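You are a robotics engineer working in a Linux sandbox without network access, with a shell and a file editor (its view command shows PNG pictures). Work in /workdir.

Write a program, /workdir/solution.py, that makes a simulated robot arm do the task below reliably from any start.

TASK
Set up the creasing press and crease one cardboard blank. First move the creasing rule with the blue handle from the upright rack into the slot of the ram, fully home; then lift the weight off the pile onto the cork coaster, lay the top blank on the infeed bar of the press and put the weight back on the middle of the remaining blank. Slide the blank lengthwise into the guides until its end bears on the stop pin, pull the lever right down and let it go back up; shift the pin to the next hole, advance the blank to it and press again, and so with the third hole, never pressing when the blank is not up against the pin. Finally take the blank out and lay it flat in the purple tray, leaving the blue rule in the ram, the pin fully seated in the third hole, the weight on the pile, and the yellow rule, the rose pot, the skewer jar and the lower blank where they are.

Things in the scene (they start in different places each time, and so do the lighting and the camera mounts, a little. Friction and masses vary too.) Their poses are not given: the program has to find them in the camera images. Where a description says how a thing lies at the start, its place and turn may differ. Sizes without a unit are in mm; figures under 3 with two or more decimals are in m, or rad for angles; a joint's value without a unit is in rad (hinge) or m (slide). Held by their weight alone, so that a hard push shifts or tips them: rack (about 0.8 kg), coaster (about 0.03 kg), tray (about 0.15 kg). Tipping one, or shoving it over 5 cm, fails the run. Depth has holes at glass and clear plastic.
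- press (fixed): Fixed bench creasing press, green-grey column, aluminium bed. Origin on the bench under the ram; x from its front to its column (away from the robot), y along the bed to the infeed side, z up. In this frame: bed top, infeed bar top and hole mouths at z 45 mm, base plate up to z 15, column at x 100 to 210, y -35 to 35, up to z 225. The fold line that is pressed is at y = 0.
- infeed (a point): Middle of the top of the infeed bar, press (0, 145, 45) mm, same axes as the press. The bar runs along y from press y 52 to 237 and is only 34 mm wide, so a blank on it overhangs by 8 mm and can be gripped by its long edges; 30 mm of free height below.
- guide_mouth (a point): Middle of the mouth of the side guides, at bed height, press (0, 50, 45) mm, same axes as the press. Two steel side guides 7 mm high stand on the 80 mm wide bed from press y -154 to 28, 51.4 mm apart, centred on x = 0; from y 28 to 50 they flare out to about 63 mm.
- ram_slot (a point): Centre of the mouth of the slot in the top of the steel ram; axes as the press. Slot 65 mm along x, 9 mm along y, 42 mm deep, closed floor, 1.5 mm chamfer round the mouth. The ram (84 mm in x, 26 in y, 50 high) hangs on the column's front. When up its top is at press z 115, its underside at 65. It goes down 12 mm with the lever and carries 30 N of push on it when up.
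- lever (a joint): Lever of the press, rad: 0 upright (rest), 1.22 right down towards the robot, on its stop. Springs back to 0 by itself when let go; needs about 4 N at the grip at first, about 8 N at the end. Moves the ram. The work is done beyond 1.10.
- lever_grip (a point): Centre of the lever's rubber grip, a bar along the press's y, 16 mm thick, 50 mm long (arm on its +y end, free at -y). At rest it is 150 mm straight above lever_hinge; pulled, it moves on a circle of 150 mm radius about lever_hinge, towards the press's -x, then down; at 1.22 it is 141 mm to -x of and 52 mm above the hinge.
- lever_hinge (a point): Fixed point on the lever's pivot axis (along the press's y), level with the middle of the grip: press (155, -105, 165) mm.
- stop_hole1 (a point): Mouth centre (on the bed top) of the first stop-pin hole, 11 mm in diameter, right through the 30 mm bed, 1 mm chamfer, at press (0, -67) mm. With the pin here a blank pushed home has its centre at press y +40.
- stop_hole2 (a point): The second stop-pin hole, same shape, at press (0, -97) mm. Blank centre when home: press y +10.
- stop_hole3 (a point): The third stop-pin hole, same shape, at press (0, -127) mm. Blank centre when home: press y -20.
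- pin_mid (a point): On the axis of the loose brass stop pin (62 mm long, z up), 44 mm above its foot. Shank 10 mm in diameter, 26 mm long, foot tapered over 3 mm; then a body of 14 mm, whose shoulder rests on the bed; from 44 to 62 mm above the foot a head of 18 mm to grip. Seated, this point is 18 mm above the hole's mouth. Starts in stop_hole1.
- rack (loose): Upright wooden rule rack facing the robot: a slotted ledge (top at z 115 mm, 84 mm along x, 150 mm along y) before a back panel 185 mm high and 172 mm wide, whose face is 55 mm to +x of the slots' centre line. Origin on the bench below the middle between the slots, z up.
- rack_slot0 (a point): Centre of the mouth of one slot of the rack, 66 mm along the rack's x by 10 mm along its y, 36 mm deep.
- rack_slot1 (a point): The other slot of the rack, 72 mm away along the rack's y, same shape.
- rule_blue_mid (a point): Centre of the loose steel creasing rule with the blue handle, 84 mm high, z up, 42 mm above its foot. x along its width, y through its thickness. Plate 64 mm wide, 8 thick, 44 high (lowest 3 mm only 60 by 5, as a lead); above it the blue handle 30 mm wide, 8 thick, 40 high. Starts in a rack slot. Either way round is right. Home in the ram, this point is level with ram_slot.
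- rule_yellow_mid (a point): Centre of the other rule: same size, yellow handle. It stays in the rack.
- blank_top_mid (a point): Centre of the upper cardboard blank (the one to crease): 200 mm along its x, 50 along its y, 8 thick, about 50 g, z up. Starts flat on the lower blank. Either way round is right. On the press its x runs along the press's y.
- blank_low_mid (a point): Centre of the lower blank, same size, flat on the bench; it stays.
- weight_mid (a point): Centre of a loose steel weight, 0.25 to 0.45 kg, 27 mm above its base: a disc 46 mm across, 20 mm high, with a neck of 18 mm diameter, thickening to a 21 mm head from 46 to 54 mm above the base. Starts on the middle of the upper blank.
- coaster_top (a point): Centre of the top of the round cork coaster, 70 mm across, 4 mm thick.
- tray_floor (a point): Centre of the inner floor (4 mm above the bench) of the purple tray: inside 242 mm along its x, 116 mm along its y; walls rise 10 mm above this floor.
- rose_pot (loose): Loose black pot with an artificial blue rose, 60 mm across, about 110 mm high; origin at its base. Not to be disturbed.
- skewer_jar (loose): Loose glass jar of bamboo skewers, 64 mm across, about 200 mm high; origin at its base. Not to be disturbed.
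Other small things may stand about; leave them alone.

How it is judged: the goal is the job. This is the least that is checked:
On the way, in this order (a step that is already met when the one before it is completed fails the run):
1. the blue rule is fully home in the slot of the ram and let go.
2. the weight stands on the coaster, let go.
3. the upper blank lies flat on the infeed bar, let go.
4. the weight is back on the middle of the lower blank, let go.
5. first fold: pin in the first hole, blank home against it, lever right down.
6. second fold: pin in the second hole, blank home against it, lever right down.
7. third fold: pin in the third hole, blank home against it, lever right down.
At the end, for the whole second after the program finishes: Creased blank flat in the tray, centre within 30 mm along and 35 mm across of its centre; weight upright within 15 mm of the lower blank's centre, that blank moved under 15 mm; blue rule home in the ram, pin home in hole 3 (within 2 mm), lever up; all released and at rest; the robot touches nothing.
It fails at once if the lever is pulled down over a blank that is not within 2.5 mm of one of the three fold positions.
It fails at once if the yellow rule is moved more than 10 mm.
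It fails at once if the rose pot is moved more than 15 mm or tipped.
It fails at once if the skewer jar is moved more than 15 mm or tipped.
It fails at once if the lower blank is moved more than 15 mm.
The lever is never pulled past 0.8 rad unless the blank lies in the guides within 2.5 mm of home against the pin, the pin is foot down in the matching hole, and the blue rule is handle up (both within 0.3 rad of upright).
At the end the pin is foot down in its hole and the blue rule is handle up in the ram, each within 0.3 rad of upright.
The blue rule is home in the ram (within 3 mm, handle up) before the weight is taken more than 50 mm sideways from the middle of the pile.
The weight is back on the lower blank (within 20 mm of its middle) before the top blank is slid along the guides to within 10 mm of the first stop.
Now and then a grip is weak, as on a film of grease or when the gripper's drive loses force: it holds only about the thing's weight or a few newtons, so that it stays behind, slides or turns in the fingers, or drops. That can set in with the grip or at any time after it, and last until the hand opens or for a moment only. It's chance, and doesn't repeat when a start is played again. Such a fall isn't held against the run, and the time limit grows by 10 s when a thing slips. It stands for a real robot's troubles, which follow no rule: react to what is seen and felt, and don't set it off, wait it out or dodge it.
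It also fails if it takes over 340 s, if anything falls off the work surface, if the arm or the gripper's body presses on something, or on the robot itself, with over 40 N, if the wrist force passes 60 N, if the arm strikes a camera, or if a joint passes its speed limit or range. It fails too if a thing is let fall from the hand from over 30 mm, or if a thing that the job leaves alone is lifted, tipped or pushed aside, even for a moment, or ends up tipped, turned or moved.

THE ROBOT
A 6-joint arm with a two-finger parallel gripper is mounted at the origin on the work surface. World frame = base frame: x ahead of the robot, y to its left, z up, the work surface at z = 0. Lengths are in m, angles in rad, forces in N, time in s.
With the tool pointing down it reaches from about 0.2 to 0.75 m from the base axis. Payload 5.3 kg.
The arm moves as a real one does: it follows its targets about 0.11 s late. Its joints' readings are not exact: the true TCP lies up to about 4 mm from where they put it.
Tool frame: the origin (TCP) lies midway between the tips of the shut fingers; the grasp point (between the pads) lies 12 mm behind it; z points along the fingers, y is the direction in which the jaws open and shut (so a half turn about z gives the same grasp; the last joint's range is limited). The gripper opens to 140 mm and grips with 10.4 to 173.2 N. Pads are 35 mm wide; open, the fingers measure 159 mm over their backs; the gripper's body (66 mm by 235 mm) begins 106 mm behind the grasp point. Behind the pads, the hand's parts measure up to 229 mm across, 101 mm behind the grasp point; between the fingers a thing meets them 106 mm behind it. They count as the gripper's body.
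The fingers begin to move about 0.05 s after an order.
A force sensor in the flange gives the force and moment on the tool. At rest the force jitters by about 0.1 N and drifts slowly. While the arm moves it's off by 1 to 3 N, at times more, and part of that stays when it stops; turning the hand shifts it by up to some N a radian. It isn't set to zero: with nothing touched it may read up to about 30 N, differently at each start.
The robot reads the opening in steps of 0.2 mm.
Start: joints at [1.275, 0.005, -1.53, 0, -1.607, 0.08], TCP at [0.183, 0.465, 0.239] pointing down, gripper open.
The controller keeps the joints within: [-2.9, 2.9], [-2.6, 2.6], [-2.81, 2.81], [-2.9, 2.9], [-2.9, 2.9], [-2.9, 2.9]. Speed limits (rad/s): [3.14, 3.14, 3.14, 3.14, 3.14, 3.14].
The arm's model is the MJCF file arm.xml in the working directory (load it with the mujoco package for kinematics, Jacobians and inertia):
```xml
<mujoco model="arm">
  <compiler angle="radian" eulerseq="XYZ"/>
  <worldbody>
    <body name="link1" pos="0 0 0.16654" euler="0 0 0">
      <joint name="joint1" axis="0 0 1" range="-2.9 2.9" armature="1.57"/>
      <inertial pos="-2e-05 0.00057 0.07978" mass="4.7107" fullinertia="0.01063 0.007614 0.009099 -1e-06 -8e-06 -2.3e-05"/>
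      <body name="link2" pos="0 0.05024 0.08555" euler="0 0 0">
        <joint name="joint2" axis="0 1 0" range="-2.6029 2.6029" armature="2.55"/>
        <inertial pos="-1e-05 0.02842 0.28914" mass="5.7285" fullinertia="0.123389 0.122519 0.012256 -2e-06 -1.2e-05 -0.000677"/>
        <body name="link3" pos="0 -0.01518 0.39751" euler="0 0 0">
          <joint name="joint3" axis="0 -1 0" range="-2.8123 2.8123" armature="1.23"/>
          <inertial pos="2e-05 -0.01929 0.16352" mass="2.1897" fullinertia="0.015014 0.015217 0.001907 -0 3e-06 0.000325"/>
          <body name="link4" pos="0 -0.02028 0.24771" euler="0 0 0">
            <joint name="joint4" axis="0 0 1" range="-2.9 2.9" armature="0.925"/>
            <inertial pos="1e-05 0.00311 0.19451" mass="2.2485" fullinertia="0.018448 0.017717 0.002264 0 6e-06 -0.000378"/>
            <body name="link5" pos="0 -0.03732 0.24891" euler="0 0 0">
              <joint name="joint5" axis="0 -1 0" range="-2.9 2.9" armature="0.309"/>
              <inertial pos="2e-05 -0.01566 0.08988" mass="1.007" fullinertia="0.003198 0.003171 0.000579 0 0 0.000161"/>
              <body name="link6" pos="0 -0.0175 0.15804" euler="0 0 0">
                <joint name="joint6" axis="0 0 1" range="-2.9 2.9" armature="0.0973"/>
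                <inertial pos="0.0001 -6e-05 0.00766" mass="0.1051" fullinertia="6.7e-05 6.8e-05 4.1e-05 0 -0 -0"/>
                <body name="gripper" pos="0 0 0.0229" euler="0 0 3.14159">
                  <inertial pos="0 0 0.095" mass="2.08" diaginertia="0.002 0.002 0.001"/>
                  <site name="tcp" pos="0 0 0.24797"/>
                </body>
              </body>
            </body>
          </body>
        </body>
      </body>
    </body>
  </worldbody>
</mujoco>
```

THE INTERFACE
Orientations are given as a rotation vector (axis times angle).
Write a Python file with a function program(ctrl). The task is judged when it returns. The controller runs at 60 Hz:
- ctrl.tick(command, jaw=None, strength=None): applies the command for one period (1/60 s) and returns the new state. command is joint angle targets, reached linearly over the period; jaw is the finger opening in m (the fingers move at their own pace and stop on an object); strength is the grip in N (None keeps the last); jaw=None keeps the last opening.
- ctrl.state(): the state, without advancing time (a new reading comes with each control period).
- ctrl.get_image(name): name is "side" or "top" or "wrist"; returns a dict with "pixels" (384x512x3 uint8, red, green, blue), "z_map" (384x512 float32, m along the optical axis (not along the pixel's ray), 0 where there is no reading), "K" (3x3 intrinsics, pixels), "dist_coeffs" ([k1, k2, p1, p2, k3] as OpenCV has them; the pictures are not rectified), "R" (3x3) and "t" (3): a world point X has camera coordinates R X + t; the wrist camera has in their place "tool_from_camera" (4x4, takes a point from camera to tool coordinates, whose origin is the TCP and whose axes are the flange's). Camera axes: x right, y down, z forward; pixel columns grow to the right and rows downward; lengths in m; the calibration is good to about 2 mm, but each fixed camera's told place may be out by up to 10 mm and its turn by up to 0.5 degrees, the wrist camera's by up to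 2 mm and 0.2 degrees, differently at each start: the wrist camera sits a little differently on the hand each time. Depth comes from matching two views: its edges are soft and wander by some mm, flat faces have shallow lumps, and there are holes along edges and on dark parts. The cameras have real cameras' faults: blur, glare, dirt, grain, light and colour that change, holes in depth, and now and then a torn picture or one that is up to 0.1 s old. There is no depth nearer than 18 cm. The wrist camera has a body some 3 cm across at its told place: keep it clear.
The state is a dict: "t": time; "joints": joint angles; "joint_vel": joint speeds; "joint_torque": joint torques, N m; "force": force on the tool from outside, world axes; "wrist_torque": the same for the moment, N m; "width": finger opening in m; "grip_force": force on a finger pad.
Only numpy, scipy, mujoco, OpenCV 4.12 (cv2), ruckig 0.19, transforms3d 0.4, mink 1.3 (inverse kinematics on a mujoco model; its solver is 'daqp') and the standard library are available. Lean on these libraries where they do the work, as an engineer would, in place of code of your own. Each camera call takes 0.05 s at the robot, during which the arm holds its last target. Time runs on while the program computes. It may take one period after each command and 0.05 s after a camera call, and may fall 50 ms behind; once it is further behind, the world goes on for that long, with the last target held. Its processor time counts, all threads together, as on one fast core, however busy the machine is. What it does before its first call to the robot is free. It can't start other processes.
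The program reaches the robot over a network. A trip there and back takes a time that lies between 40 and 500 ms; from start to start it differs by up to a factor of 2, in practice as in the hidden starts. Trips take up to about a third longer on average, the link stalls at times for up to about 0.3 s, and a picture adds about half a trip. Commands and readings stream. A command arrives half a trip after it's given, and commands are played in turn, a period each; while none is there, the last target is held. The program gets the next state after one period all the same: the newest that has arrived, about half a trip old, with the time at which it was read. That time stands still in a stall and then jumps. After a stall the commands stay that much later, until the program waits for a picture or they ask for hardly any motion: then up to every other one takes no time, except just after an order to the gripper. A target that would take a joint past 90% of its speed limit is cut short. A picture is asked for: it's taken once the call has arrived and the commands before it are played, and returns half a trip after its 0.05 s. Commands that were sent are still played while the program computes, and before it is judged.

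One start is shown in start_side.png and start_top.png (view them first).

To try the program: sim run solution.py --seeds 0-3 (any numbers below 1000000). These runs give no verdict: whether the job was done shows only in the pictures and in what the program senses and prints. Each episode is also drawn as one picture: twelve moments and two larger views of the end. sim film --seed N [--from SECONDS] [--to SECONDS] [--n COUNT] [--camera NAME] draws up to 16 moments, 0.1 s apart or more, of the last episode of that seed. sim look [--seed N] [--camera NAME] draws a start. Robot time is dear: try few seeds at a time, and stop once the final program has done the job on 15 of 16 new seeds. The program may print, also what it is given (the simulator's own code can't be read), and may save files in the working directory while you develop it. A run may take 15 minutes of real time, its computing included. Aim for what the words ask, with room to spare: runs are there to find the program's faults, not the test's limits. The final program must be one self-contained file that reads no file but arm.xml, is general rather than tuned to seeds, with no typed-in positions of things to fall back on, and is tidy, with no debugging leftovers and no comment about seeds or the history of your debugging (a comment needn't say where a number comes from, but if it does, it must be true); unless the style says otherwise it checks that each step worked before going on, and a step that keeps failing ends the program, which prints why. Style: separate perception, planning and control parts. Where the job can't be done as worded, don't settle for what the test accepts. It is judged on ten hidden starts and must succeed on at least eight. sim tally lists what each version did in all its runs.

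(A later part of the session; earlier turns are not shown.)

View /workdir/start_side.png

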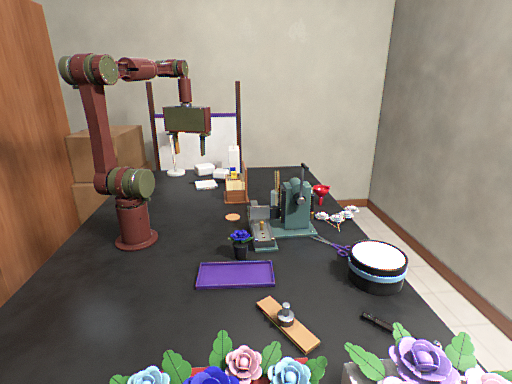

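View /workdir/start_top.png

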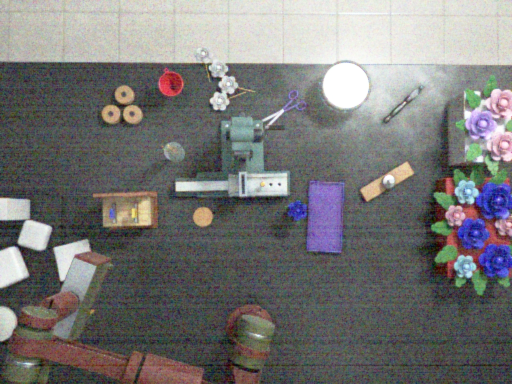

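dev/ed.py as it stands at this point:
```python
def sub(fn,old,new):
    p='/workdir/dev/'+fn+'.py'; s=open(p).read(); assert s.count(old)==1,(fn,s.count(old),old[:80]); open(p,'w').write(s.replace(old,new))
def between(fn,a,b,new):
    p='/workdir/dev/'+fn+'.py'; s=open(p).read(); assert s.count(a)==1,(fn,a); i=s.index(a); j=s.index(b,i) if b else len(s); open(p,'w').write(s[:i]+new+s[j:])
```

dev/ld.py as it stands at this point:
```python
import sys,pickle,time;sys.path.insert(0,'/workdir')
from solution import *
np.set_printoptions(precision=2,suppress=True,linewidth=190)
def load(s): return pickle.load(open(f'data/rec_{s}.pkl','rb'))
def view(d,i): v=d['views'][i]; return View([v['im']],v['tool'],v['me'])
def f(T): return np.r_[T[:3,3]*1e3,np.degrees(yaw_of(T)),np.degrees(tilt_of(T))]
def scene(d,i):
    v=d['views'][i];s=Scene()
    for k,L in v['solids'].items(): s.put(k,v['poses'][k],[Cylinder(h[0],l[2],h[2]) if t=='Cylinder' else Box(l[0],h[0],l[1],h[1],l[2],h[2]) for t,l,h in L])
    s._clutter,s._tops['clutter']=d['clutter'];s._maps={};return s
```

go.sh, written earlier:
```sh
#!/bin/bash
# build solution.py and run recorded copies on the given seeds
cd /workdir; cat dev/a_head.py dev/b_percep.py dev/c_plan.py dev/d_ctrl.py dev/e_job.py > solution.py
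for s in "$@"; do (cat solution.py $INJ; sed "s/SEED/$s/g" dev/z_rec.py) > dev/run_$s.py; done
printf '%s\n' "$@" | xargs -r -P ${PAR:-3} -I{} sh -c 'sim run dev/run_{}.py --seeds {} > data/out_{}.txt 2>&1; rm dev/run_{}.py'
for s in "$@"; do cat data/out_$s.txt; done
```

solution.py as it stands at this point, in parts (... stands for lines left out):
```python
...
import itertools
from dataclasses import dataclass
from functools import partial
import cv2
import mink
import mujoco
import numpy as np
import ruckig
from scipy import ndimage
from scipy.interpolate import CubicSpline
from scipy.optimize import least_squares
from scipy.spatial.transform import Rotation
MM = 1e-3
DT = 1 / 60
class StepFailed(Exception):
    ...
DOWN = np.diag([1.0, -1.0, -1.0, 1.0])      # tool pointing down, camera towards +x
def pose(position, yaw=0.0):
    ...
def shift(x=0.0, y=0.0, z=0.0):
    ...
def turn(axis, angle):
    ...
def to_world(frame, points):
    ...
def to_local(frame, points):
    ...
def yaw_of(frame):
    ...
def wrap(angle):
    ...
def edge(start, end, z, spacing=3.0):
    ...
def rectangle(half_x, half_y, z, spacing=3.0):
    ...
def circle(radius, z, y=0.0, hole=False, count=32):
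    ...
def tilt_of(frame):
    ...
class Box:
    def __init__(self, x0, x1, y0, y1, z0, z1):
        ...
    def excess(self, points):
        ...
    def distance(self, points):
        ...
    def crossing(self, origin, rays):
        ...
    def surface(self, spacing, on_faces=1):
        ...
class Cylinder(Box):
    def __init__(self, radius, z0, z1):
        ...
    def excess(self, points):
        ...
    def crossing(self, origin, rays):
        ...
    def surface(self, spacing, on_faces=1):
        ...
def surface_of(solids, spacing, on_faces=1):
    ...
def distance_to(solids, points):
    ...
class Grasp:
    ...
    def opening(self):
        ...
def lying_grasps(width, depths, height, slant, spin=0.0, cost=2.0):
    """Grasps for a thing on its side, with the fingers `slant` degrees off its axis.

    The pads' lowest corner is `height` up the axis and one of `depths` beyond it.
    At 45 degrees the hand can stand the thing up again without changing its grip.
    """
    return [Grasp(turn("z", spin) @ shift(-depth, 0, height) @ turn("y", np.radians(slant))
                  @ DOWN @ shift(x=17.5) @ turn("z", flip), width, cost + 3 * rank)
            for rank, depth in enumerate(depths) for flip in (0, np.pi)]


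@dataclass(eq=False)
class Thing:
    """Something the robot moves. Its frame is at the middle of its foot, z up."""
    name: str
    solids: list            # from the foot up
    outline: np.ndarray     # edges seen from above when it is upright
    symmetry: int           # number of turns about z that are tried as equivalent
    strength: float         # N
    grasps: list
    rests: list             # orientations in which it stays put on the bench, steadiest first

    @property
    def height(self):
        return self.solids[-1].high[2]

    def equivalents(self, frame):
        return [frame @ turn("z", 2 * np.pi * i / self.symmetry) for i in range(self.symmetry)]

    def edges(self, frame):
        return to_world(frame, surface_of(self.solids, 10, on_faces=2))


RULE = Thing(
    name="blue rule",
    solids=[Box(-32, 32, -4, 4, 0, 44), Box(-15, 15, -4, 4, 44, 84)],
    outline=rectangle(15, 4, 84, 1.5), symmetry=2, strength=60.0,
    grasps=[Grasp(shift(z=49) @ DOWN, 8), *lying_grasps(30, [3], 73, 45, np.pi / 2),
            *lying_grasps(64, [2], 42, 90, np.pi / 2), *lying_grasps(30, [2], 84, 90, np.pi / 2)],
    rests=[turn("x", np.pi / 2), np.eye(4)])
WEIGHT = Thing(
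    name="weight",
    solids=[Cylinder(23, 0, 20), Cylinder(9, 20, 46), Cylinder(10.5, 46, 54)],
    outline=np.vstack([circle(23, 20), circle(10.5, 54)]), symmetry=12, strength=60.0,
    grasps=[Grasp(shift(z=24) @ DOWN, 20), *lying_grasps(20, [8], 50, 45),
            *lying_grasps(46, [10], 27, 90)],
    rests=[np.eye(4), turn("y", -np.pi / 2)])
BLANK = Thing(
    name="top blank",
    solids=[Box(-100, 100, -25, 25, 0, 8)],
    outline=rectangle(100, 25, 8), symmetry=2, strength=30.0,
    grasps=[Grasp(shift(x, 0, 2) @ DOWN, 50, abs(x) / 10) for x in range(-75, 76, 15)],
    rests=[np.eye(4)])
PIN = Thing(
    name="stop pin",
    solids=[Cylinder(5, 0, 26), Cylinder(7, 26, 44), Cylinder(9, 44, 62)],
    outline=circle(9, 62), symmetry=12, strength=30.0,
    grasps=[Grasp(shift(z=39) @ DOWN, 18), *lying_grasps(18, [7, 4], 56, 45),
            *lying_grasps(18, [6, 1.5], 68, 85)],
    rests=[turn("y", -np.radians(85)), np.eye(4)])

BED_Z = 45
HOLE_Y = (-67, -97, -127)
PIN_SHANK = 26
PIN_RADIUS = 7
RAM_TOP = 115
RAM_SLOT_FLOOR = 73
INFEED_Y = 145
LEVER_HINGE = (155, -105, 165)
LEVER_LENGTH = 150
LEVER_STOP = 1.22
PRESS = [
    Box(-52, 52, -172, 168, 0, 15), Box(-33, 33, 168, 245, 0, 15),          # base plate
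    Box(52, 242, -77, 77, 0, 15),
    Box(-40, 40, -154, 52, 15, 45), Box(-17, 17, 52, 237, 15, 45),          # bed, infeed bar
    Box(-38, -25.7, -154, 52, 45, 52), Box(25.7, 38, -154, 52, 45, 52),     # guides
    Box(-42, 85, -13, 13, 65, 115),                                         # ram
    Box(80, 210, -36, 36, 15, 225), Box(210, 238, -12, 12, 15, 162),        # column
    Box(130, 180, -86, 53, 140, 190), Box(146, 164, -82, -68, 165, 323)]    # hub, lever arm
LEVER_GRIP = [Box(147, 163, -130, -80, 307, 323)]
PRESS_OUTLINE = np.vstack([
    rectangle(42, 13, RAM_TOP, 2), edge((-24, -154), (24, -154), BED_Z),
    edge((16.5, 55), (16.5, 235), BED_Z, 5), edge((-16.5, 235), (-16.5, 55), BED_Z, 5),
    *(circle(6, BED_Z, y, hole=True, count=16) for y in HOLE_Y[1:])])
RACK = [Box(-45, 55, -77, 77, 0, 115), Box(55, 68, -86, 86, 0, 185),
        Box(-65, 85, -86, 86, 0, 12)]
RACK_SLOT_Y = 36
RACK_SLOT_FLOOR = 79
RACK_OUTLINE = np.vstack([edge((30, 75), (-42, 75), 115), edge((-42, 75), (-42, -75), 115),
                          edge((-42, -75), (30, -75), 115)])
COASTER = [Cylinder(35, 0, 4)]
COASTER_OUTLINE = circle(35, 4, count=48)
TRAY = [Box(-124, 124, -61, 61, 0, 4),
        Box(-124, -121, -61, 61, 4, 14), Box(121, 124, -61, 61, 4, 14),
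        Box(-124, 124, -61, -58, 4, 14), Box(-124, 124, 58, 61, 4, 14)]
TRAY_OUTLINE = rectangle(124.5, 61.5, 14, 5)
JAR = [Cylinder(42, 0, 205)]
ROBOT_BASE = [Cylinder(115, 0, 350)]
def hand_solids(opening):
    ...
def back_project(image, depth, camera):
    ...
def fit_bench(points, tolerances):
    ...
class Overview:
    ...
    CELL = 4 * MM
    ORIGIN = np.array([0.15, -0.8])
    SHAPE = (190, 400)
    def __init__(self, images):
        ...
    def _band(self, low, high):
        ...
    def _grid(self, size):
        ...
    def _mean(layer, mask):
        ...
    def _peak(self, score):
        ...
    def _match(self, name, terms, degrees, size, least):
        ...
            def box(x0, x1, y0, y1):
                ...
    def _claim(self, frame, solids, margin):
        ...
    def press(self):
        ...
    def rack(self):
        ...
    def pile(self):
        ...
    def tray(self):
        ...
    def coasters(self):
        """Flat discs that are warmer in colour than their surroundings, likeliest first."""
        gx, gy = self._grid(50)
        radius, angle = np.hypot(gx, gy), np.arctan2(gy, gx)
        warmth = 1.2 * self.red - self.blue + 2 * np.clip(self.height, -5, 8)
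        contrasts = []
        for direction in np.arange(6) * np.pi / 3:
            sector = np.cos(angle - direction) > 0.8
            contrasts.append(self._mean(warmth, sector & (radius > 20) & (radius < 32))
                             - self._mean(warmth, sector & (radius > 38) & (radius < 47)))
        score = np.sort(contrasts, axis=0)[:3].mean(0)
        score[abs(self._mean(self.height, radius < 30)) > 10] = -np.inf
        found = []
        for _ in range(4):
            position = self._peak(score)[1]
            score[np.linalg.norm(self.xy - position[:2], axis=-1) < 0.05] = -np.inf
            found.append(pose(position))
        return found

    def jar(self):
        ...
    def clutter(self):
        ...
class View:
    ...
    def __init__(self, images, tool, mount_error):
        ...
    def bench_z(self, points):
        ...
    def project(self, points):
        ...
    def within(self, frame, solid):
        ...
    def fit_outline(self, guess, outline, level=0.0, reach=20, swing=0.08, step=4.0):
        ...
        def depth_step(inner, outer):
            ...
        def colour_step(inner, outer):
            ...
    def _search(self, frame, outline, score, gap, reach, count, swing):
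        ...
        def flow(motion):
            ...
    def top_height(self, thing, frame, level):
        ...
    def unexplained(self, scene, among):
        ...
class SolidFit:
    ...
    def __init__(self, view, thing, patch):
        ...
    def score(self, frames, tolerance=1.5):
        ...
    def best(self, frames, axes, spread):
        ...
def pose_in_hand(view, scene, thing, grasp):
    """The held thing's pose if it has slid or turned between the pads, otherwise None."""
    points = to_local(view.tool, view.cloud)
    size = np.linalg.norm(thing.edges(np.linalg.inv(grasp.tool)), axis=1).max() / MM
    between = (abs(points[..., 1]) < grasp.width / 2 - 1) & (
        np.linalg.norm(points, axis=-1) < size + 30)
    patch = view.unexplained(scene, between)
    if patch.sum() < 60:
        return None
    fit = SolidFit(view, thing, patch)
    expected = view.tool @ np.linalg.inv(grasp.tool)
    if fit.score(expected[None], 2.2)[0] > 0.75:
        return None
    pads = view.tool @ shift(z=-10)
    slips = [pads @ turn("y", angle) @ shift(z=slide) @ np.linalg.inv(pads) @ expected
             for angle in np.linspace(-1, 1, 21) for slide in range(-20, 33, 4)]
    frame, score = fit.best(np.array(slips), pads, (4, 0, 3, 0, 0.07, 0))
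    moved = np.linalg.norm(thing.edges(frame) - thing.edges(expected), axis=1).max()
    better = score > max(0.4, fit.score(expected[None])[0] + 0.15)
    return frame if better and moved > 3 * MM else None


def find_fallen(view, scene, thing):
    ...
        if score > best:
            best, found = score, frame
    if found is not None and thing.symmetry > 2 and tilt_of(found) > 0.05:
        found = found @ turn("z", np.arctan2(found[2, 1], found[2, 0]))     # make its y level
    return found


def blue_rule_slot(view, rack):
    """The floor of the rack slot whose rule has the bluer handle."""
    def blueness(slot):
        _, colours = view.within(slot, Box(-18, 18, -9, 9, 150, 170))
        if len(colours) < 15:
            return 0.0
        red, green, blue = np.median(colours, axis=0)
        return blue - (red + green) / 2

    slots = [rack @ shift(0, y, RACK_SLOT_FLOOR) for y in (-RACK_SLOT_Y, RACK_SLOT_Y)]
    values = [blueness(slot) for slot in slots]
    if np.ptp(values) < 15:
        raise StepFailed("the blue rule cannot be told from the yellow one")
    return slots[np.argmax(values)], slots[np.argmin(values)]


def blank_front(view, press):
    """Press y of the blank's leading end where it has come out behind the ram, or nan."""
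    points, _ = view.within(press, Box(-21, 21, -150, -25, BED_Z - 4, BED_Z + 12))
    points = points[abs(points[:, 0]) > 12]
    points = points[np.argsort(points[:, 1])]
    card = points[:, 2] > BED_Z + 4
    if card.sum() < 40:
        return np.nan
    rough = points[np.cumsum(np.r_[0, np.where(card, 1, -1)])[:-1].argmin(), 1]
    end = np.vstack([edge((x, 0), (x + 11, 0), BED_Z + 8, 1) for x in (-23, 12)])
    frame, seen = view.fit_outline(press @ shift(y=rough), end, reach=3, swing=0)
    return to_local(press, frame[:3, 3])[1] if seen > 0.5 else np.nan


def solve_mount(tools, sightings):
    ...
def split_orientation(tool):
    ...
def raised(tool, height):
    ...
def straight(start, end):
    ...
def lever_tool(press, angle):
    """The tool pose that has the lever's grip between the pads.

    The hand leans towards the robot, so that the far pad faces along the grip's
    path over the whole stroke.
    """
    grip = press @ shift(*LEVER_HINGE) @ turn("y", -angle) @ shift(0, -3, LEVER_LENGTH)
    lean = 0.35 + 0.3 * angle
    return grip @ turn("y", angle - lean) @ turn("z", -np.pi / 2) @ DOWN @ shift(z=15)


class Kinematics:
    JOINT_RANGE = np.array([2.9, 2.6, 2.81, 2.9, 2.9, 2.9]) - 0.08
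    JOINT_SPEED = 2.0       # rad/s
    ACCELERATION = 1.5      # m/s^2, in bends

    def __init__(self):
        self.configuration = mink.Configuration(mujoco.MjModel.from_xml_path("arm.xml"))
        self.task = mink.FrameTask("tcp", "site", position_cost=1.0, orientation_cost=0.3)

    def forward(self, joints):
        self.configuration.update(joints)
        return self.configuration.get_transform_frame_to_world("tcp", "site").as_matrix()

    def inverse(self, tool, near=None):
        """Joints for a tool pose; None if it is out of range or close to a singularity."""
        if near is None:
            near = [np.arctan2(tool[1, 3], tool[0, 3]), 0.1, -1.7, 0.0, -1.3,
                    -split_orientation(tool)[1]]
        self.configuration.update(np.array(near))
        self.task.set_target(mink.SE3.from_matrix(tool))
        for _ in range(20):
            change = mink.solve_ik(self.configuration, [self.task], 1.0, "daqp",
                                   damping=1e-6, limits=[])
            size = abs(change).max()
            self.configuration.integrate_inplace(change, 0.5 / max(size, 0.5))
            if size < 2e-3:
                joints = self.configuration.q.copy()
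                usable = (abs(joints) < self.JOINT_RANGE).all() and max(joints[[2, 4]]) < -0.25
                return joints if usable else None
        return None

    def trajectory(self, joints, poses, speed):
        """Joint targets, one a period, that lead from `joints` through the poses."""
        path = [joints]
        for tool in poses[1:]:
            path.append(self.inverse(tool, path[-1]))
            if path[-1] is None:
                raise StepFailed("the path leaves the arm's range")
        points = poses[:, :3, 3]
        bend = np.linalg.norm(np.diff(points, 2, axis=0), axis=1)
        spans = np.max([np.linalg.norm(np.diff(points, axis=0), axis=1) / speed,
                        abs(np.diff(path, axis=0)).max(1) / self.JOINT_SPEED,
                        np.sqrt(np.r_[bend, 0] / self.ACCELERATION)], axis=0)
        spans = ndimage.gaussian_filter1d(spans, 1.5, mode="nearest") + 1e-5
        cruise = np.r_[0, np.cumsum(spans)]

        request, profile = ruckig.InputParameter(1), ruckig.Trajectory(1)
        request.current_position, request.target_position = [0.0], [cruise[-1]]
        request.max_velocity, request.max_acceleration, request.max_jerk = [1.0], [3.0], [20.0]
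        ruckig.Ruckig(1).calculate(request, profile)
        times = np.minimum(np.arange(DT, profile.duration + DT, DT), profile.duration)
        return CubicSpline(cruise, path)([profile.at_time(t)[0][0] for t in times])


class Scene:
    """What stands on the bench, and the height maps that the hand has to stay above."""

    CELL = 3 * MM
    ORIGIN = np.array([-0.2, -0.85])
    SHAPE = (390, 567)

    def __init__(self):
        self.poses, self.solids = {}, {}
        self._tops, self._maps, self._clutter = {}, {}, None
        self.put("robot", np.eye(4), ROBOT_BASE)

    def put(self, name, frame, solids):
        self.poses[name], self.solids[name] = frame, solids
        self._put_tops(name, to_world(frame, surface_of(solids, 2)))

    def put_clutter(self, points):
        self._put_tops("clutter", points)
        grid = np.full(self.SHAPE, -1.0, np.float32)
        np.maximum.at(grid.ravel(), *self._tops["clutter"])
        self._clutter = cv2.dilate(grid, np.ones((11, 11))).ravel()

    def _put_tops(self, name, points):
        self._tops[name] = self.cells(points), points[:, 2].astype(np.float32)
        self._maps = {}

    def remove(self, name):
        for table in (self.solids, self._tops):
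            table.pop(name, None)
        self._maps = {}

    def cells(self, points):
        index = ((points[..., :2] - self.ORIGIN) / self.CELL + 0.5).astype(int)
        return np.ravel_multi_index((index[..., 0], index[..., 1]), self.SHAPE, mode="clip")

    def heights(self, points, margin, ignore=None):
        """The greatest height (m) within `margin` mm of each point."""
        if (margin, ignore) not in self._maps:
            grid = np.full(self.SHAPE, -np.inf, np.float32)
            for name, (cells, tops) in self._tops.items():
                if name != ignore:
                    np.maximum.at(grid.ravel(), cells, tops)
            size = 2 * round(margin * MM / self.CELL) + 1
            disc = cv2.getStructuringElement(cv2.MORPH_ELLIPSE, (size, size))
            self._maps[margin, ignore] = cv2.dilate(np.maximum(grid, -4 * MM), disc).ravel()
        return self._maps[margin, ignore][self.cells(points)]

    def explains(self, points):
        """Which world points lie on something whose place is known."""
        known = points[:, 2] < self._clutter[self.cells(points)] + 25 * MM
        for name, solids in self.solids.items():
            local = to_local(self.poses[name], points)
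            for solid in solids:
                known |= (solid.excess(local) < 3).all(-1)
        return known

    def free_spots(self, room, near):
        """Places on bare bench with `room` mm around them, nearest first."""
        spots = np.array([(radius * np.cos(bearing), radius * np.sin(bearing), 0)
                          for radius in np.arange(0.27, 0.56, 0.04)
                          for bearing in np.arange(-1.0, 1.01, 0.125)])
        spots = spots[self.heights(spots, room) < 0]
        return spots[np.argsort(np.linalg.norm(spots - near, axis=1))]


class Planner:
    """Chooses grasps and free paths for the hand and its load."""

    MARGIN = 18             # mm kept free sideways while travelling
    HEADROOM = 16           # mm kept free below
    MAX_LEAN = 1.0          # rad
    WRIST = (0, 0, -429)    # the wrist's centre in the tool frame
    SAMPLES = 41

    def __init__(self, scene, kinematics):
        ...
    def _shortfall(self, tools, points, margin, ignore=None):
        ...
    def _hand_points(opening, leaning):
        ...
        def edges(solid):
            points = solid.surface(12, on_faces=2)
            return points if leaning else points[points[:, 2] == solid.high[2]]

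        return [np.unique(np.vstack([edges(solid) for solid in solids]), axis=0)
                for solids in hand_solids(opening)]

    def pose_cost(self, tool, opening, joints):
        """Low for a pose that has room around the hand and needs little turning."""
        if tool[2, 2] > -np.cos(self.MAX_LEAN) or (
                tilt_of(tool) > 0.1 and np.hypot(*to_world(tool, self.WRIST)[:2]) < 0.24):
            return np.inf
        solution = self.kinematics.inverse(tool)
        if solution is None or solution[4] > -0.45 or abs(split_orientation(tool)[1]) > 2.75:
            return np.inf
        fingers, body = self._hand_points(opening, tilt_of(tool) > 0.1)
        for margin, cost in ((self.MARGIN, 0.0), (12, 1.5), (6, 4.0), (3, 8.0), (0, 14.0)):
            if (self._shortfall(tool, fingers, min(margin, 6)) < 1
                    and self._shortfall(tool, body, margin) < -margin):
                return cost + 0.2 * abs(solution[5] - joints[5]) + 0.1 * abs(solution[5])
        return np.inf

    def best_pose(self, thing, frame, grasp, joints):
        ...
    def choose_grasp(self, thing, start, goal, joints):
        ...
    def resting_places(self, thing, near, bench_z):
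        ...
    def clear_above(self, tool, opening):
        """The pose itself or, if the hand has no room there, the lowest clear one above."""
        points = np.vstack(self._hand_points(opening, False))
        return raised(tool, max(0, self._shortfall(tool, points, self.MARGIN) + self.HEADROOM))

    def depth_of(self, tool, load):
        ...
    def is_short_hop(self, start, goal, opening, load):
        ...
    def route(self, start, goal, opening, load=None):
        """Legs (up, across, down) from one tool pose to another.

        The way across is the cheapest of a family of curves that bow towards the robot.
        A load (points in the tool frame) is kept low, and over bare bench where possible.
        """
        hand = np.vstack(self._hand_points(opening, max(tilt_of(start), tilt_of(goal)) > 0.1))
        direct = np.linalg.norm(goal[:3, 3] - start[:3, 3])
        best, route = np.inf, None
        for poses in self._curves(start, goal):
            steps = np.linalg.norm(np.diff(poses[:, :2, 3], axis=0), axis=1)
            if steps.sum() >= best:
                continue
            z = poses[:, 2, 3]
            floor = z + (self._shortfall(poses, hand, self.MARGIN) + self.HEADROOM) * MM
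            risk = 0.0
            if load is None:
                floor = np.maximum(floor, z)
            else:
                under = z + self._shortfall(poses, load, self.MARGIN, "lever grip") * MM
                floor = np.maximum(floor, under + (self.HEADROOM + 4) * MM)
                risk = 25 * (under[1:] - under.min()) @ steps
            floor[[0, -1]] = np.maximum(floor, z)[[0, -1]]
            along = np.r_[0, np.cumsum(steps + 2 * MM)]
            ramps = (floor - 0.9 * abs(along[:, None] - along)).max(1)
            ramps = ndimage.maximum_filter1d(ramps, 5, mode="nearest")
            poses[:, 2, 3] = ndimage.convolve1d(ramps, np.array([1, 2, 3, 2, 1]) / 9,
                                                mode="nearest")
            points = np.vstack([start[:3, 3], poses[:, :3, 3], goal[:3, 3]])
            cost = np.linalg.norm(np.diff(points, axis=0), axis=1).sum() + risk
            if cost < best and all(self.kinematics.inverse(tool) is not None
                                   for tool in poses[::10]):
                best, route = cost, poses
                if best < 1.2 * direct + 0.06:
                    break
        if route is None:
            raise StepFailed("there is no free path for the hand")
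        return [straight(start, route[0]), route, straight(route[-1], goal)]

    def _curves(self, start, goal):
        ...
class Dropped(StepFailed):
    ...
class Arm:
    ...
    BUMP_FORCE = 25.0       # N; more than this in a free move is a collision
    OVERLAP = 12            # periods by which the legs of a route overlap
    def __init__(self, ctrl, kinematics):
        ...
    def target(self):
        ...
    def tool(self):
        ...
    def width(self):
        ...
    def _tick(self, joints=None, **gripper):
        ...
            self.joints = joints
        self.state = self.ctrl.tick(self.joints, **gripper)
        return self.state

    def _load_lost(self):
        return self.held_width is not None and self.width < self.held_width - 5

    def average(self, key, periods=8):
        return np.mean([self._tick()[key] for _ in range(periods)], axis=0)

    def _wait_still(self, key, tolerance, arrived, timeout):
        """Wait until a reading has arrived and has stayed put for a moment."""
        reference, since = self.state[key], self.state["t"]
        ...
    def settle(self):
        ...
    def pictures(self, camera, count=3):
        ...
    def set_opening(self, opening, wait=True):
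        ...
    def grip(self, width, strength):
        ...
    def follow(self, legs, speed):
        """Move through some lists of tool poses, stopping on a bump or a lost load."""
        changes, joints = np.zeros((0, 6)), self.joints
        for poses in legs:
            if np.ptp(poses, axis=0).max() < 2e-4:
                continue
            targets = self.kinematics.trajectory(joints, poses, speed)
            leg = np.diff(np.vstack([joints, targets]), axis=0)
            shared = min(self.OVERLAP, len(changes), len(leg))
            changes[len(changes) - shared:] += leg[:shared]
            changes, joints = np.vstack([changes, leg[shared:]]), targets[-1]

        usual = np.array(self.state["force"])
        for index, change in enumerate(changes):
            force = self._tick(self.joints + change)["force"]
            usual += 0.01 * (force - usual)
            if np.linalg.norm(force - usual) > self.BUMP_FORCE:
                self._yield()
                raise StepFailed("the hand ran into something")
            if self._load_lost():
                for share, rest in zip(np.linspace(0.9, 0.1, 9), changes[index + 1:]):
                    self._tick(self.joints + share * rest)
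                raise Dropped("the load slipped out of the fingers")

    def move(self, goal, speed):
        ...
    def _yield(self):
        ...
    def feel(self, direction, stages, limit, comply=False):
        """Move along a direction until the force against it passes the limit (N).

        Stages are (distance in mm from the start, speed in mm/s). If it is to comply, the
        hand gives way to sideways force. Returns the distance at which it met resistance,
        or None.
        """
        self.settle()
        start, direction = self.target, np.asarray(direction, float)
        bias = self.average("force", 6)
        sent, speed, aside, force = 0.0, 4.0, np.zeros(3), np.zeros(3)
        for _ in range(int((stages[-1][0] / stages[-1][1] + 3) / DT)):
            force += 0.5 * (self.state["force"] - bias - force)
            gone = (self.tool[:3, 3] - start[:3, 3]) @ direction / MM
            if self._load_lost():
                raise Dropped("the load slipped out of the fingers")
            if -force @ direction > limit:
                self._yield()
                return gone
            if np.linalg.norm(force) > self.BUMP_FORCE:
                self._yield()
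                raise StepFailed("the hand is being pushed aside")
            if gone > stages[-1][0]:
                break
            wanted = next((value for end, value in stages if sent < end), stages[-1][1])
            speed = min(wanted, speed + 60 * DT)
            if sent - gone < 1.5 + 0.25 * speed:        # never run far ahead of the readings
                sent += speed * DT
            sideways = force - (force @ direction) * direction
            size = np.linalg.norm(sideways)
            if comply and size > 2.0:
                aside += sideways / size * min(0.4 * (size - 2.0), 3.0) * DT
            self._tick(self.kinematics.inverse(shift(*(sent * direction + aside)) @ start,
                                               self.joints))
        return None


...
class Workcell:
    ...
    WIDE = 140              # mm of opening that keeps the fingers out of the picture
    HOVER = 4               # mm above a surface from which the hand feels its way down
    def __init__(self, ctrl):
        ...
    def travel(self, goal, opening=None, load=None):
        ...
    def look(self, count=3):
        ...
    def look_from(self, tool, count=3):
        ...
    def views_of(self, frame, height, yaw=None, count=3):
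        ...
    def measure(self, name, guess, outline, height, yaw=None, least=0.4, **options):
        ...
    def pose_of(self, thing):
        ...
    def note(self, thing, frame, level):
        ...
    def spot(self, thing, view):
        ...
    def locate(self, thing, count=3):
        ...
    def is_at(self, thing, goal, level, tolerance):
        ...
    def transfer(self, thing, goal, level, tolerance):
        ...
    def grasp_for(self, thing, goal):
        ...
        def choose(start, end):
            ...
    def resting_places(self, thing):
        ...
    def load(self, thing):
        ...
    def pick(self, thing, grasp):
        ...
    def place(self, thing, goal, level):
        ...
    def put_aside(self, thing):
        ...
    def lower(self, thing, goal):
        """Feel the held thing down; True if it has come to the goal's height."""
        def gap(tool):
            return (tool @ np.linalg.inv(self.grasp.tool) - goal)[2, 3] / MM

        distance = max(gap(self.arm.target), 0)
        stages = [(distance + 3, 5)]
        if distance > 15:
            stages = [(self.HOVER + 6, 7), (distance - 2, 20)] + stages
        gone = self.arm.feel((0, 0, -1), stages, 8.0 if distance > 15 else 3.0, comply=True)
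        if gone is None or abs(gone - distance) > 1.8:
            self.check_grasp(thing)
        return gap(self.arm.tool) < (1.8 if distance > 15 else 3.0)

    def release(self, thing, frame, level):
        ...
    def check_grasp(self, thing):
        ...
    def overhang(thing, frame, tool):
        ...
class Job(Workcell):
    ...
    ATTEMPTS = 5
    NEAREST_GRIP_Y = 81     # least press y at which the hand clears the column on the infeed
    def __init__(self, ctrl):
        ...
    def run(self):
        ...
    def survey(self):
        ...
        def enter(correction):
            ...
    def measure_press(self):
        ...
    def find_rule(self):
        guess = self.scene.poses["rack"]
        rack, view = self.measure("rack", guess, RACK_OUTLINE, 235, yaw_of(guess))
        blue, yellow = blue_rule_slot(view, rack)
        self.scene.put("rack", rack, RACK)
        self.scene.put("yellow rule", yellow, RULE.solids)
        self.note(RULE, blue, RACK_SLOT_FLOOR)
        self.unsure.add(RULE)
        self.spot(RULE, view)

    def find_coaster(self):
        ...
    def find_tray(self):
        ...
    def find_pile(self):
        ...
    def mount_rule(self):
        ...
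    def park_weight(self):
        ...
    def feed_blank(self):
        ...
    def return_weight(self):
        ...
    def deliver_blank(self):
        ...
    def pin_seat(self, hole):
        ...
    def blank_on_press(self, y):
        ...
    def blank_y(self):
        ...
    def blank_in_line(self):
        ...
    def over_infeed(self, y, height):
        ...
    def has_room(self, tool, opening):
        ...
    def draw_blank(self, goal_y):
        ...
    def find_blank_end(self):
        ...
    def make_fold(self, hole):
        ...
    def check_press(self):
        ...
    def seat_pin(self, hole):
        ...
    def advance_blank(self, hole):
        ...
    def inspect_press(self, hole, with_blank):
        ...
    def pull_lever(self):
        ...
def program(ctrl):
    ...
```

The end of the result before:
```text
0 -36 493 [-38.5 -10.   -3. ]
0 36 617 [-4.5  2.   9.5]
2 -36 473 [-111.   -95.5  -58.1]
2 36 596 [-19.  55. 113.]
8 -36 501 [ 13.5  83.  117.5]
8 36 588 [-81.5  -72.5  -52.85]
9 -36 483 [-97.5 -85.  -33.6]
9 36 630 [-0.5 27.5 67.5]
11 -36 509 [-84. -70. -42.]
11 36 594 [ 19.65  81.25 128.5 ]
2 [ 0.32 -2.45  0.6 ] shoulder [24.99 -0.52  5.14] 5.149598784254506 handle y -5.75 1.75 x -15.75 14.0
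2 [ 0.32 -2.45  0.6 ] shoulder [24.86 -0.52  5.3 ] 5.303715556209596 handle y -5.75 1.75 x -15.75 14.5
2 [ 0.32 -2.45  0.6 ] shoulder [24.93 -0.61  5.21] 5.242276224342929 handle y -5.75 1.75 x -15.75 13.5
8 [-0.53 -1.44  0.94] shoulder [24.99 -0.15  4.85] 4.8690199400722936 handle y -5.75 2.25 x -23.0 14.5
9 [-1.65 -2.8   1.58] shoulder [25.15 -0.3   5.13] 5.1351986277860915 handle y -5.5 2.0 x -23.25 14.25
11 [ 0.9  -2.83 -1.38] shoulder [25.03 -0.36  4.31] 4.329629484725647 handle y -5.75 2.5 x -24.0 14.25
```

```bash
cd /workdir; python - <<'E'
import sys;sys.path.insert(0,'dev')
from ed import *
between('b_percep','def blue_rule_slot','def blank_front','''def handle_blueness(view, slot):
    """How blue the handle in a slot is; negative for yellow. Glare washes out the
    middling pixels, so the extremes count."""
    _, colours = view.within(slot, Box(-19, 19, -8, 8, 128, 170))
    if len(colours) < 30:
        return 0.0
    return np.percentile(colours[:, 2] - colours[:, :2].mean(1), [10, 90]).sum()


''')
sub('b_percep','''    slips = [pads @ turn("y", angle) @ shift(z=slide) @ np.linalg.inv(pads) @ expected
             for angle in np.linspace(-1, 1, 21) for slide in range(-20, 33, 4)]
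    frame, score = fit.best(np.array(slips), pads,''','''    turns = np.array([turn("y", angle) for angle in np.linspace(-1, 1, 15)])
    slides = np.array([shift(x, 0, z) for x in (-8, 0, 8) for z in range(-20, 33, 4)])
    slips = pads @ (turns[:, None] @ slides).reshape(-1, 4, 4) @ np.linalg.inv(pads)
    frame, score = fit.best(slips @ expected, pads,''')
between('e_job','''        guess = self.scene.poses["rack"]''','''        self.scene.put("rack", rack''','''        guess, blueness = self.scene.poses["rack"], np.zeros(2)
        for view in self.views_of(guess, 235, yaw_of(guess)):
            rack, seen = view.fit_outline(guess, RACK_OUTLINE)
            slots = [rack @ shift(0, y, RACK_SLOT_FLOOR) for y in (-RACK_SLOT_Y, RACK_SLOT_Y)]
            if seen > 0.4:
                blueness += [handle_blueness(view, slot) for slot in slots]
                if np.ptp(blueness) > 30:
                    break
        else:
            raise StepFailed("the wrist camera does not show which rule is the blue one")
        blue, yellow = slots[blueness.argmax()], slots[blueness.argmin()]
''')
sub('d_ctrl','''    def average(''','''    def check_load(self):
        if self._load_lost():
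            raise Dropped("the load slipped out of the fingers")

    def average(''')
sub('d_ctrl','''                    self._tick(self.joints + share * rest)
                raise Dropped("the load slipped out of the fingers")''','''                    self._tick(self.joints + share * rest)
                self.check_load()''')
sub('d_ctrl','''            if self._load_lost():
                raise Dropped("the load slipped out of the fingers")
            if -force''','''            self.check_load()
            if -force''')
E
time PAR=4 dev/go.sh 11 0
```

```text
seed 11: stopped at 100.27 s: the force at the wrist passed 60 N (100.27 s, 3.03 s of it while the program computed)
  peaks (forces smoothed over 0.04 s; joint_speed as a share of its limit): {'wrist_N': 61.19, 'joint_speed': 0.65}
seed 11 drawn, picture: /workdir/pics/film_21_11.png
1 run
seed 0: ran (210.56 s, 3.36 s of it while the program computed)
  peaks (forces smoothed over 0.04 s; joint_speed as a share of its limit): {'wrist_N': 18.64, 'joint_speed': 0.63}
  printed:
    Job done after 209 s.
seed 0 drawn, picture: /workdir/pics/film_20_0.png
1 run

real	6m0.948s
user	0m0.113s
sys	0m0.035s
```

```bash
cd /workdir; ls -la data/*_11*; tail -22 data/ev_11.txt | cut -c1-200; grep -E 'feel|blank_front|inspect|draw|end' data/ev_0.txt | cut -c1-150; sim film --seed 11 --from 96 --to 100.3 --n 6 --camera side
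```

View /workdir/pics/film_21_11.png

```text
-rw-r--r-- 1 agent agent     6537 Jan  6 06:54 data/ev_11.txt
-rw-r--r-- 1 agent agent      292 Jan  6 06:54 data/out_11.txt
-rw-r--r-- 1 agent agent 33627781 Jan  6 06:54 data/rec_11.pkl
  78.9-  81.9 v16 cpu0.19 lower(top blank [428.2 21.4 45.6 y85.2 t0.0]) -> True
  73.3-  83.0 v16 cpu0.63 place(top blank [428.2 21.4 45.6 y85.2 t0.0] 45) -> None
  85.1-  85.1 v17 cpu0.04 fit_outline([428.2 21.4 45.6 y85.2 t0.0] . 45 24 0.08) -> ([429.1 20.9 45.8 y85.2 t0.0] 1.00)
  85.1-  85.1 v17 cpu0.02 top_height(top blank [429.1 20.9 45.8 y85.2 t0.0] 45) -> 53.07
  83.0-  85.1 v17 cpu0.18 locate(top blank) -> .
  66.2-  85.1 v17 cpu1.34 transfer(top blank [428.2 21.4 45.6 y85.2 t0.0] 45 4) -> .
  85.1-  85.1 v17 cpu0.23 choose_grasp(weight [486.1 214.8 5.0 y0.0 t0.0] [615.9 -316.4 9.3 y-24.2 t0.0] .) -> .
  88.2-  88.6 v17 cpu0.01 grip(20 60.00) -> True
  85.1-  89.1 v17 cpu0.23 pick(weight .) -> None
  93.7-  93.7 v18 cpu0.02 pose_in_hand(. . weight .) -> None
  93.1-  93.7 v18 cpu0.10 check_grasp(weight) -> 0.00
  94.4-  95.8 v18 cpu0.09 feel((0 0 -1) ((7.00 5)) 3.00) -> 3.95
  94.4-  95.8 v18 cpu0.09 lower(weight [615.9 -316.4 9.3 y-24.2 t0.0]) -> True
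  89.1-  97.2 v18 cpu0.62 place(weight [615.9 -316.4 9.3 y-24.2 t0.0] 8) -> None
  98.9-  98.9 v19 cpu0.00 fit_outline([615.9 -316.4 9.3 y-24.2 t0.0] . 8 14 0) -> ([614.4 -316.2 9.4 y-24.2 t0.0] 0.81)
  98.9-  98.9 v19 cpu0.02 top_height(weight [614.4 -316.2 9.4 y-24.2 t0.0] 8) -> 62.07
  97.2-  98.9 v19 cpu0.13 locate(weight) -> .
  85.1-  98.9 v19 cpu1.21 transfer(weight [615.9 -316.4 9.3 y-24.2 t0.0] 8 6) -> .
  98.9-  98.9 v19 cpu0.02 fit_outline([615.9 -316.4 1.3 y-24.2 t0.0] .) -> ([616.9 -317.6 1.4 y-24.1 t0.0] 0.89)
  98.9-  98.9 v19 cpu0.00 transfer(blue rule [416.1 -123.1 73.6 y-4.8 t0.0] 73 4) -> None
  98.9-  98.9 v19 cpu0.00 transfer(stop pin [410.6 -189.8 19.6 y-4.8 t0.0] 19 3.50) -> None
  98.9- 100.2 v19 cpu0.14 advance_blank(0) -> EXC
  19.1-  20.9 v4 cpu0.12 feel((0 0 -1) ((10 5)) 3.50) -> 5.76
  35.6-  40.1 v7 cpu0.34 feel((0 0 -1) ((10 7) (44.00 20) (49.00 5)) 8.00) -> 45.68
  59.7-  62.5 v12 cpu0.21 feel((0 0 -1) ((12.99 5)) 3.00) -> 10.12
  76.9-  80.0 v15 cpu0.22 feel((0 0 -1) ((14.00 5)) 3.00) -> 10.94
  91.6-  93.8 v17 cpu0.12 feel((0 0 -1) ((7.00 5)) 3.00) -> 3.82
  99.8- 104.2 v18 cpu0.33 feel([-0.08 -1.   -0.  ] ((109.83 45) (118.83 6)) 5.00) -> 114.68
 108.0- 108.0 v19 cpu0.02 blank_front(. [504.2 -109.2 0.9 y-4.8 t0.0]) -> -60.56
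 104.8- 108.0 v19 cpu0.28 inspect_press(0) -> None
 112.9- 114.5 v19 cpu0.11 feel([-0.34  0.03 -0.94] ((12 7)) 4.00) -> 4.93
 125.3- 128.9 v21 cpu0.25 feel((0 0 -1) ((10 7) (28.00 20) (33.00 5)) 8.00) -> 30.03
 134.0- 136.9 v22 cpu0.17 feel([-0.08 -1.   -0.  ] ((34.00 45) (43.00 6)) 5.00) -> 38.94
 141.0- 141.0 v23 cpu0.02 blank_front(. [504.1 -109.1 0.9 y-4.8 t0.0]) -> -90.07
 137.5- 141.0 v23 cpu0.23 inspect_press(1) -> None
 145.9- 147.4 v23 cpu0.09 feel([-0.34  0.03 -0.94] ((12 7)) 4.00) -> 4.73
 158.1- 162.0 v25 cpu0.28 feel((0 0 -1) ((10 7) (28.00 20) (33.00 5)) 8.00) -> 29.98
 167.3- 170.4 v26 cpu0.21 feel([-0.08 -1.   -0.  ] ((34.00 45) (43.00 6)) 5.00) -> 38.99
 174.7- 174.7 v27 cpu0.02 blank_front(. [504.2 -109.1 0.9 y-4.8 t0.0]) -> -119.93
 171.1- 174.7 v27 cpu0.25 inspect_press(2) -> None
 179.6- 181.2 v27 cpu0.09 feel([-0.34  0.03 -0.94] ((12 7)) 4.00) -> 4.88
 183.8- 186.2 v28 cpu0.20 inspect_press(2) -> None
 193.6- 196.1 v29 cpu0.25 find_blank_end() -> None
 186.2- 196.1 v29 cpu0.58 draw_blank(135) -> None
 204.3- 206.0 v30 cpu0.13 feel((0 0 -1) ((7.00 5)) 3.00) -> 3.90
picture: /workdir/pics/part_0_11.png
```

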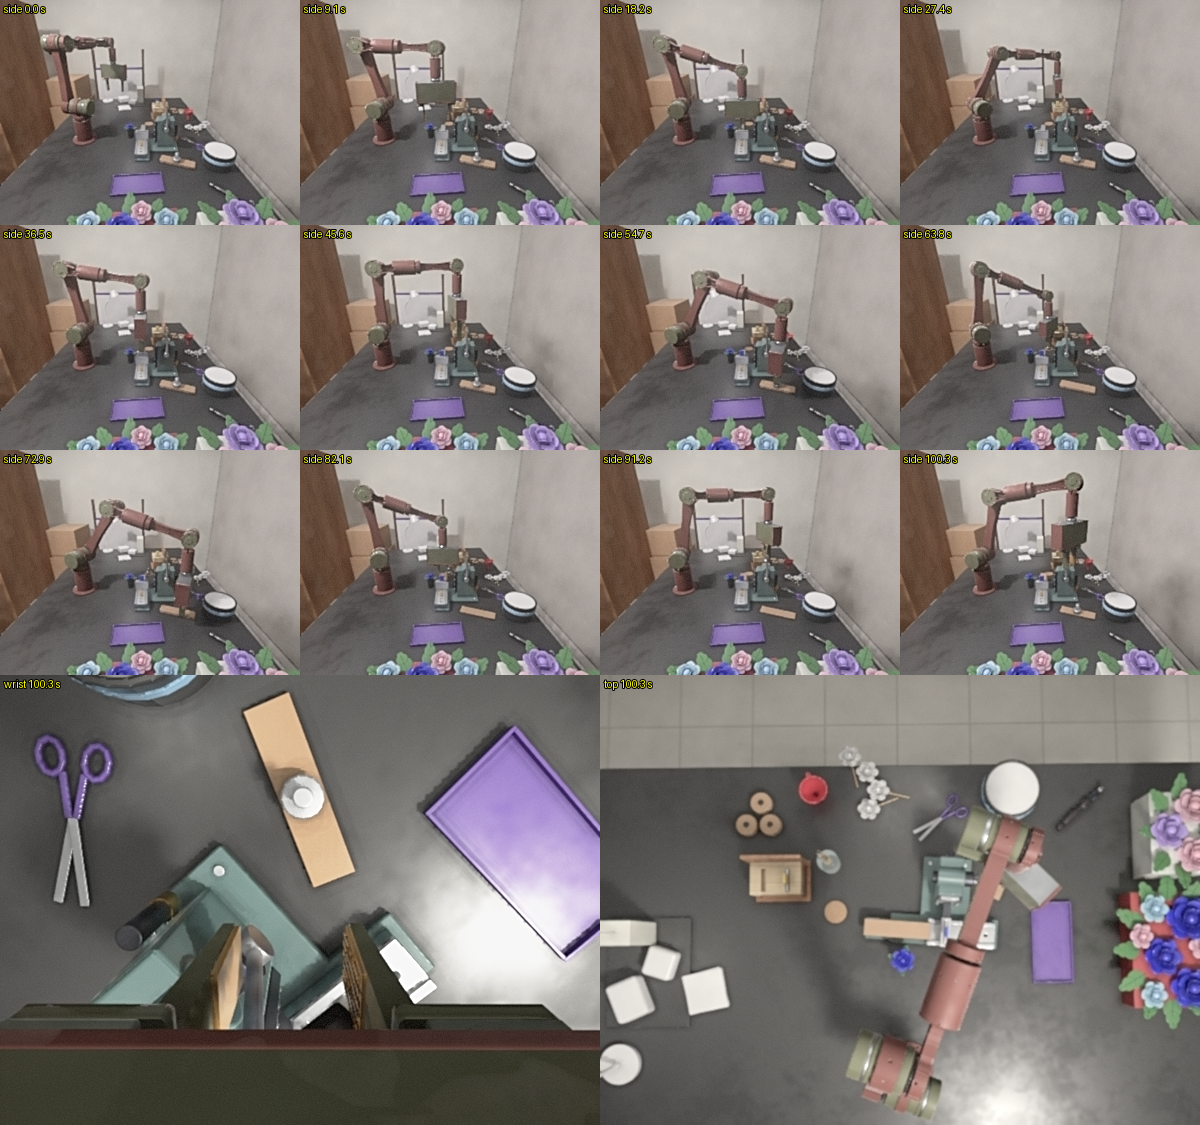

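```bash
cd /workdir; python - <<'E'
import sys;sys.path.insert(0,'dev')
from ed import *
sub('c_plan','''    def pose_cost(''','''    def _swept_points(self, opening, leaning):
        """The whole hand, with the space through which the jaws may open or shut."""
        gap = Box(-17.5, 17.5, -opening / 2, opening / 2, 0, 0).surface(12, on_faces=2)
        return np.unique(np.vstack([gap, *self._hand_points(opening, leaning)]), axis=0)

    def pose_cost(''')
sub('c_plan','points = np.vstack(self._hand_points(opening, False))','points = self._swept_points(opening, False)')
sub('c_plan','hand = np.vstack(self._hand_points(opening, max(tilt_of(start), tilt_of(goal)) > 0.1))','hand = self._swept_points(opening, max(tilt_of(start), tilt_of(goal)) > 0.1)')
sub('c_plan','MARGIN = 18 ','MARGIN = 21 ')
sub('c_plan','HEADROOM = 16 ','HEADROOM = 18 ')
sub('a_head','''    Box(-38, -25.7, -154, 52, 45, 52), Box(25.7, 38, -154, 52, 45, 52),     # guides
''','''    Box(-38, -25.7, -154, 36, 45, 52), Box(25.7, 38, -154, 36, 45, 52),     # guides
    Box(-42, -30, 36, 52, 45, 52), Box(30, 42, 36, 52, 45, 52),
''')
sub('b_percep','''            found.append(pose(position))
''','''            found.append(pose(position))
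        self._claim(found[0], COASTER, 8)
''')
sub('e_job','''        stages = [(distance + 3, 5)]
        if distance > 15:
            stages = [(self.HOVER + 6, 7), (distance - 2, 20)] + stages
''','''        stages = [(distance - 2.5, 20), (distance + 3, 5)]
        if distance > 15:
            stages.insert(0, (self.HOVER + 6, 7))
''')
E
dev/go.sh
cat > dev/audit.py <<'E'
from ld import *
from scipy.spatial import cKDTree
k=Kinematics()
for s in sys.argv[1:]:
    d=load(s);T=d['ticks'];V=d['views'];P=V[-1]['poses']
    obs={'press':to_world(P['press'],surface_of(PRESS[9:],5)),'grip':to_world(P['press'],surface_of(LEVER_GRIP,4)),'rack':to_world(P['rack'],surface_of(RACK[1:2],5)),'yellow':to_world(P['yellow rule'],surface_of(RULE.solids,5)),'jar':to_world(P['jar'],surface_of(JAR,6))}
    c,z=d['clutter'][1];xy=np.c_[np.unravel_index(c,Scene.SHAPE)]*Scene.CELL+Scene.ORIGIN;obs['clutter']=np.c_[xy,z][z>0.014]
    tr={n:cKDTree(p) for n,p in obs.items()};best={n:(999,0) for n in obs}
    for r in T[::4]:
        F=k.forward(r[7:13]);fi,bo=hand_solids(r[19]*1e3)
        for n,p in obs.items():
            if n in('grip','press') and tilt_of(F)>0.33: continue
            q=p[(abs(p[:,:2]-F[:2,3])<0.17).all(1)]
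            if len(q):
                m=distance_to(fi+bo,to_local(F,q)).min()
                if m<best[n][0]: best[n]=(m,r[0])
    f0=np.median(T[:,13:16],0);g=np.linalg.norm(T[:,13:16]-f0,axis=1)
    print(s,' '.join('%s %.0f@%.1f'%(n,*b) for n,b in best.items()),'| Fmax %.0f@%.1f'%(g.max(),T[g.argmax(),0]))
    v=view(d,5);q,_=v.within(P['jar'],Cylinder(75,100,260));sc=scene(d,6);sc.remove('jar');q=q[~sc.explains(to_world(P['jar'],q))] if len(q) else q
    if len(q)>20: print('   skewers',len(q),q.mean(0),np.percentile(np.hypot(q[:,0],q[:,1]),98),q[:,2].max())
E
python dev/audit.py 0 11 8 9; time PAR=4 dev/go.sh 11 8 9 5
```

```text
0 press 7@41.0 grip 13@184.6 rack 36@26.6 yellow 38@31.8 jar 23@23.6 clutter 21@73.8 | Fmax 21@206.3
11 press 7@39.3 grip 5@100.2 rack 37@28.3 yellow 27@88.7 jar 14@59.9 clutter -0@55.0 | Fmax 18@38.8
8 press 9@19.1 grip 55@8.4 rack 24@24.6 yellow 45@27.4 jar 83@24.4 clutter 85@29.3 | Fmax 24@22.1
9 press 10@19.0 grip 51@8.4 rack 22@24.2 yellow 47@28.1 jar 25@24.0 clutter 55@24.0 | Fmax 20@21.9
seed 11: stopped at 267.29 s: the program stopped with an error, or used up its computing time (267.29 s, 5.68 s of it while the program computed)
  peaks (forces smoothed over 0.04 s; joint_speed as a share of its limit): {'wrist_N': 19.29, 'joint_speed': 0.65}
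  printed:
    Traceback (most recent call last):
      File "/workdir/dev/run_11.py", line 1789, in program
        _REC['ticks']=np.array(_REC['ticks']); _pk.dump(_REC,open('data/rec_11.pkl','wb')); open('data/ev_11.txt','w').write('\n'.join(_REC['ev'])+'\n')
                                               ~~~~~~~~^^^^^^^^^^^^^^^^^^^^^^^^^^^^^^^^^^^
    OSError: [Errno 27] File too large
    76 s: could not lay the blank on the infeed: the load slipped out of the fingers
    87 s: the top blank has moved 41 mm in the hand
    98 s: could not lay the blank on the infeed: the top blank slid in the fingers as it was drawn out
    111 s: the top blank has moved 37 mm in the hand
    120 s: could not lay the blank on the infeed: the top blank did not end up in its place
    130 s: could not lay the blank on the infeed: the top blank did not end up in its place
    Job done after 267 s.
seed 11 drawn, picture: /workdir/pics/film_25_11.png
1 run
seed 8: ran (215.92 s, 3.52 s of it while the program computed)
  peaks (forces smoothed over 0.04 s; joint_speed as a share of its limit): {'wrist_N': 24.35, 'joint_speed': 0.64}
  printed:
    Job done after 214 s.
seed 8 drawn, picture: /workdir/pics/film_22_8.png
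1 run
seed 9: ran (234.3 s, 4.22 s of it while the program computed)
  peaks (forces smoothed over 0.04 s; joint_speed as a share of its limit): {'wrist_N': 17.82, 'joint_speed': 0.64}
  printed:
    128 s: could not make fold 2: the load slipped out of the fingers
    Job done after 233 s.
seed 9 drawn, picture: /workdir/pics/film_23_9.png
1 run
seed 5: ran (209.04 s, 3.93 s of it while the program computed)
  peaks (forces smoothed over 0.04 s; joint_speed as a share of its limit): {'wrist_N': 18.66, 'joint_speed': 0.64}
  printed:
    Job done after 208 s.
seed 5 drawn, picture: /workdir/pics/film_24_5.png
1 run

real	8m22.652s
user	0m0.212s
sys	0m0.070s
```

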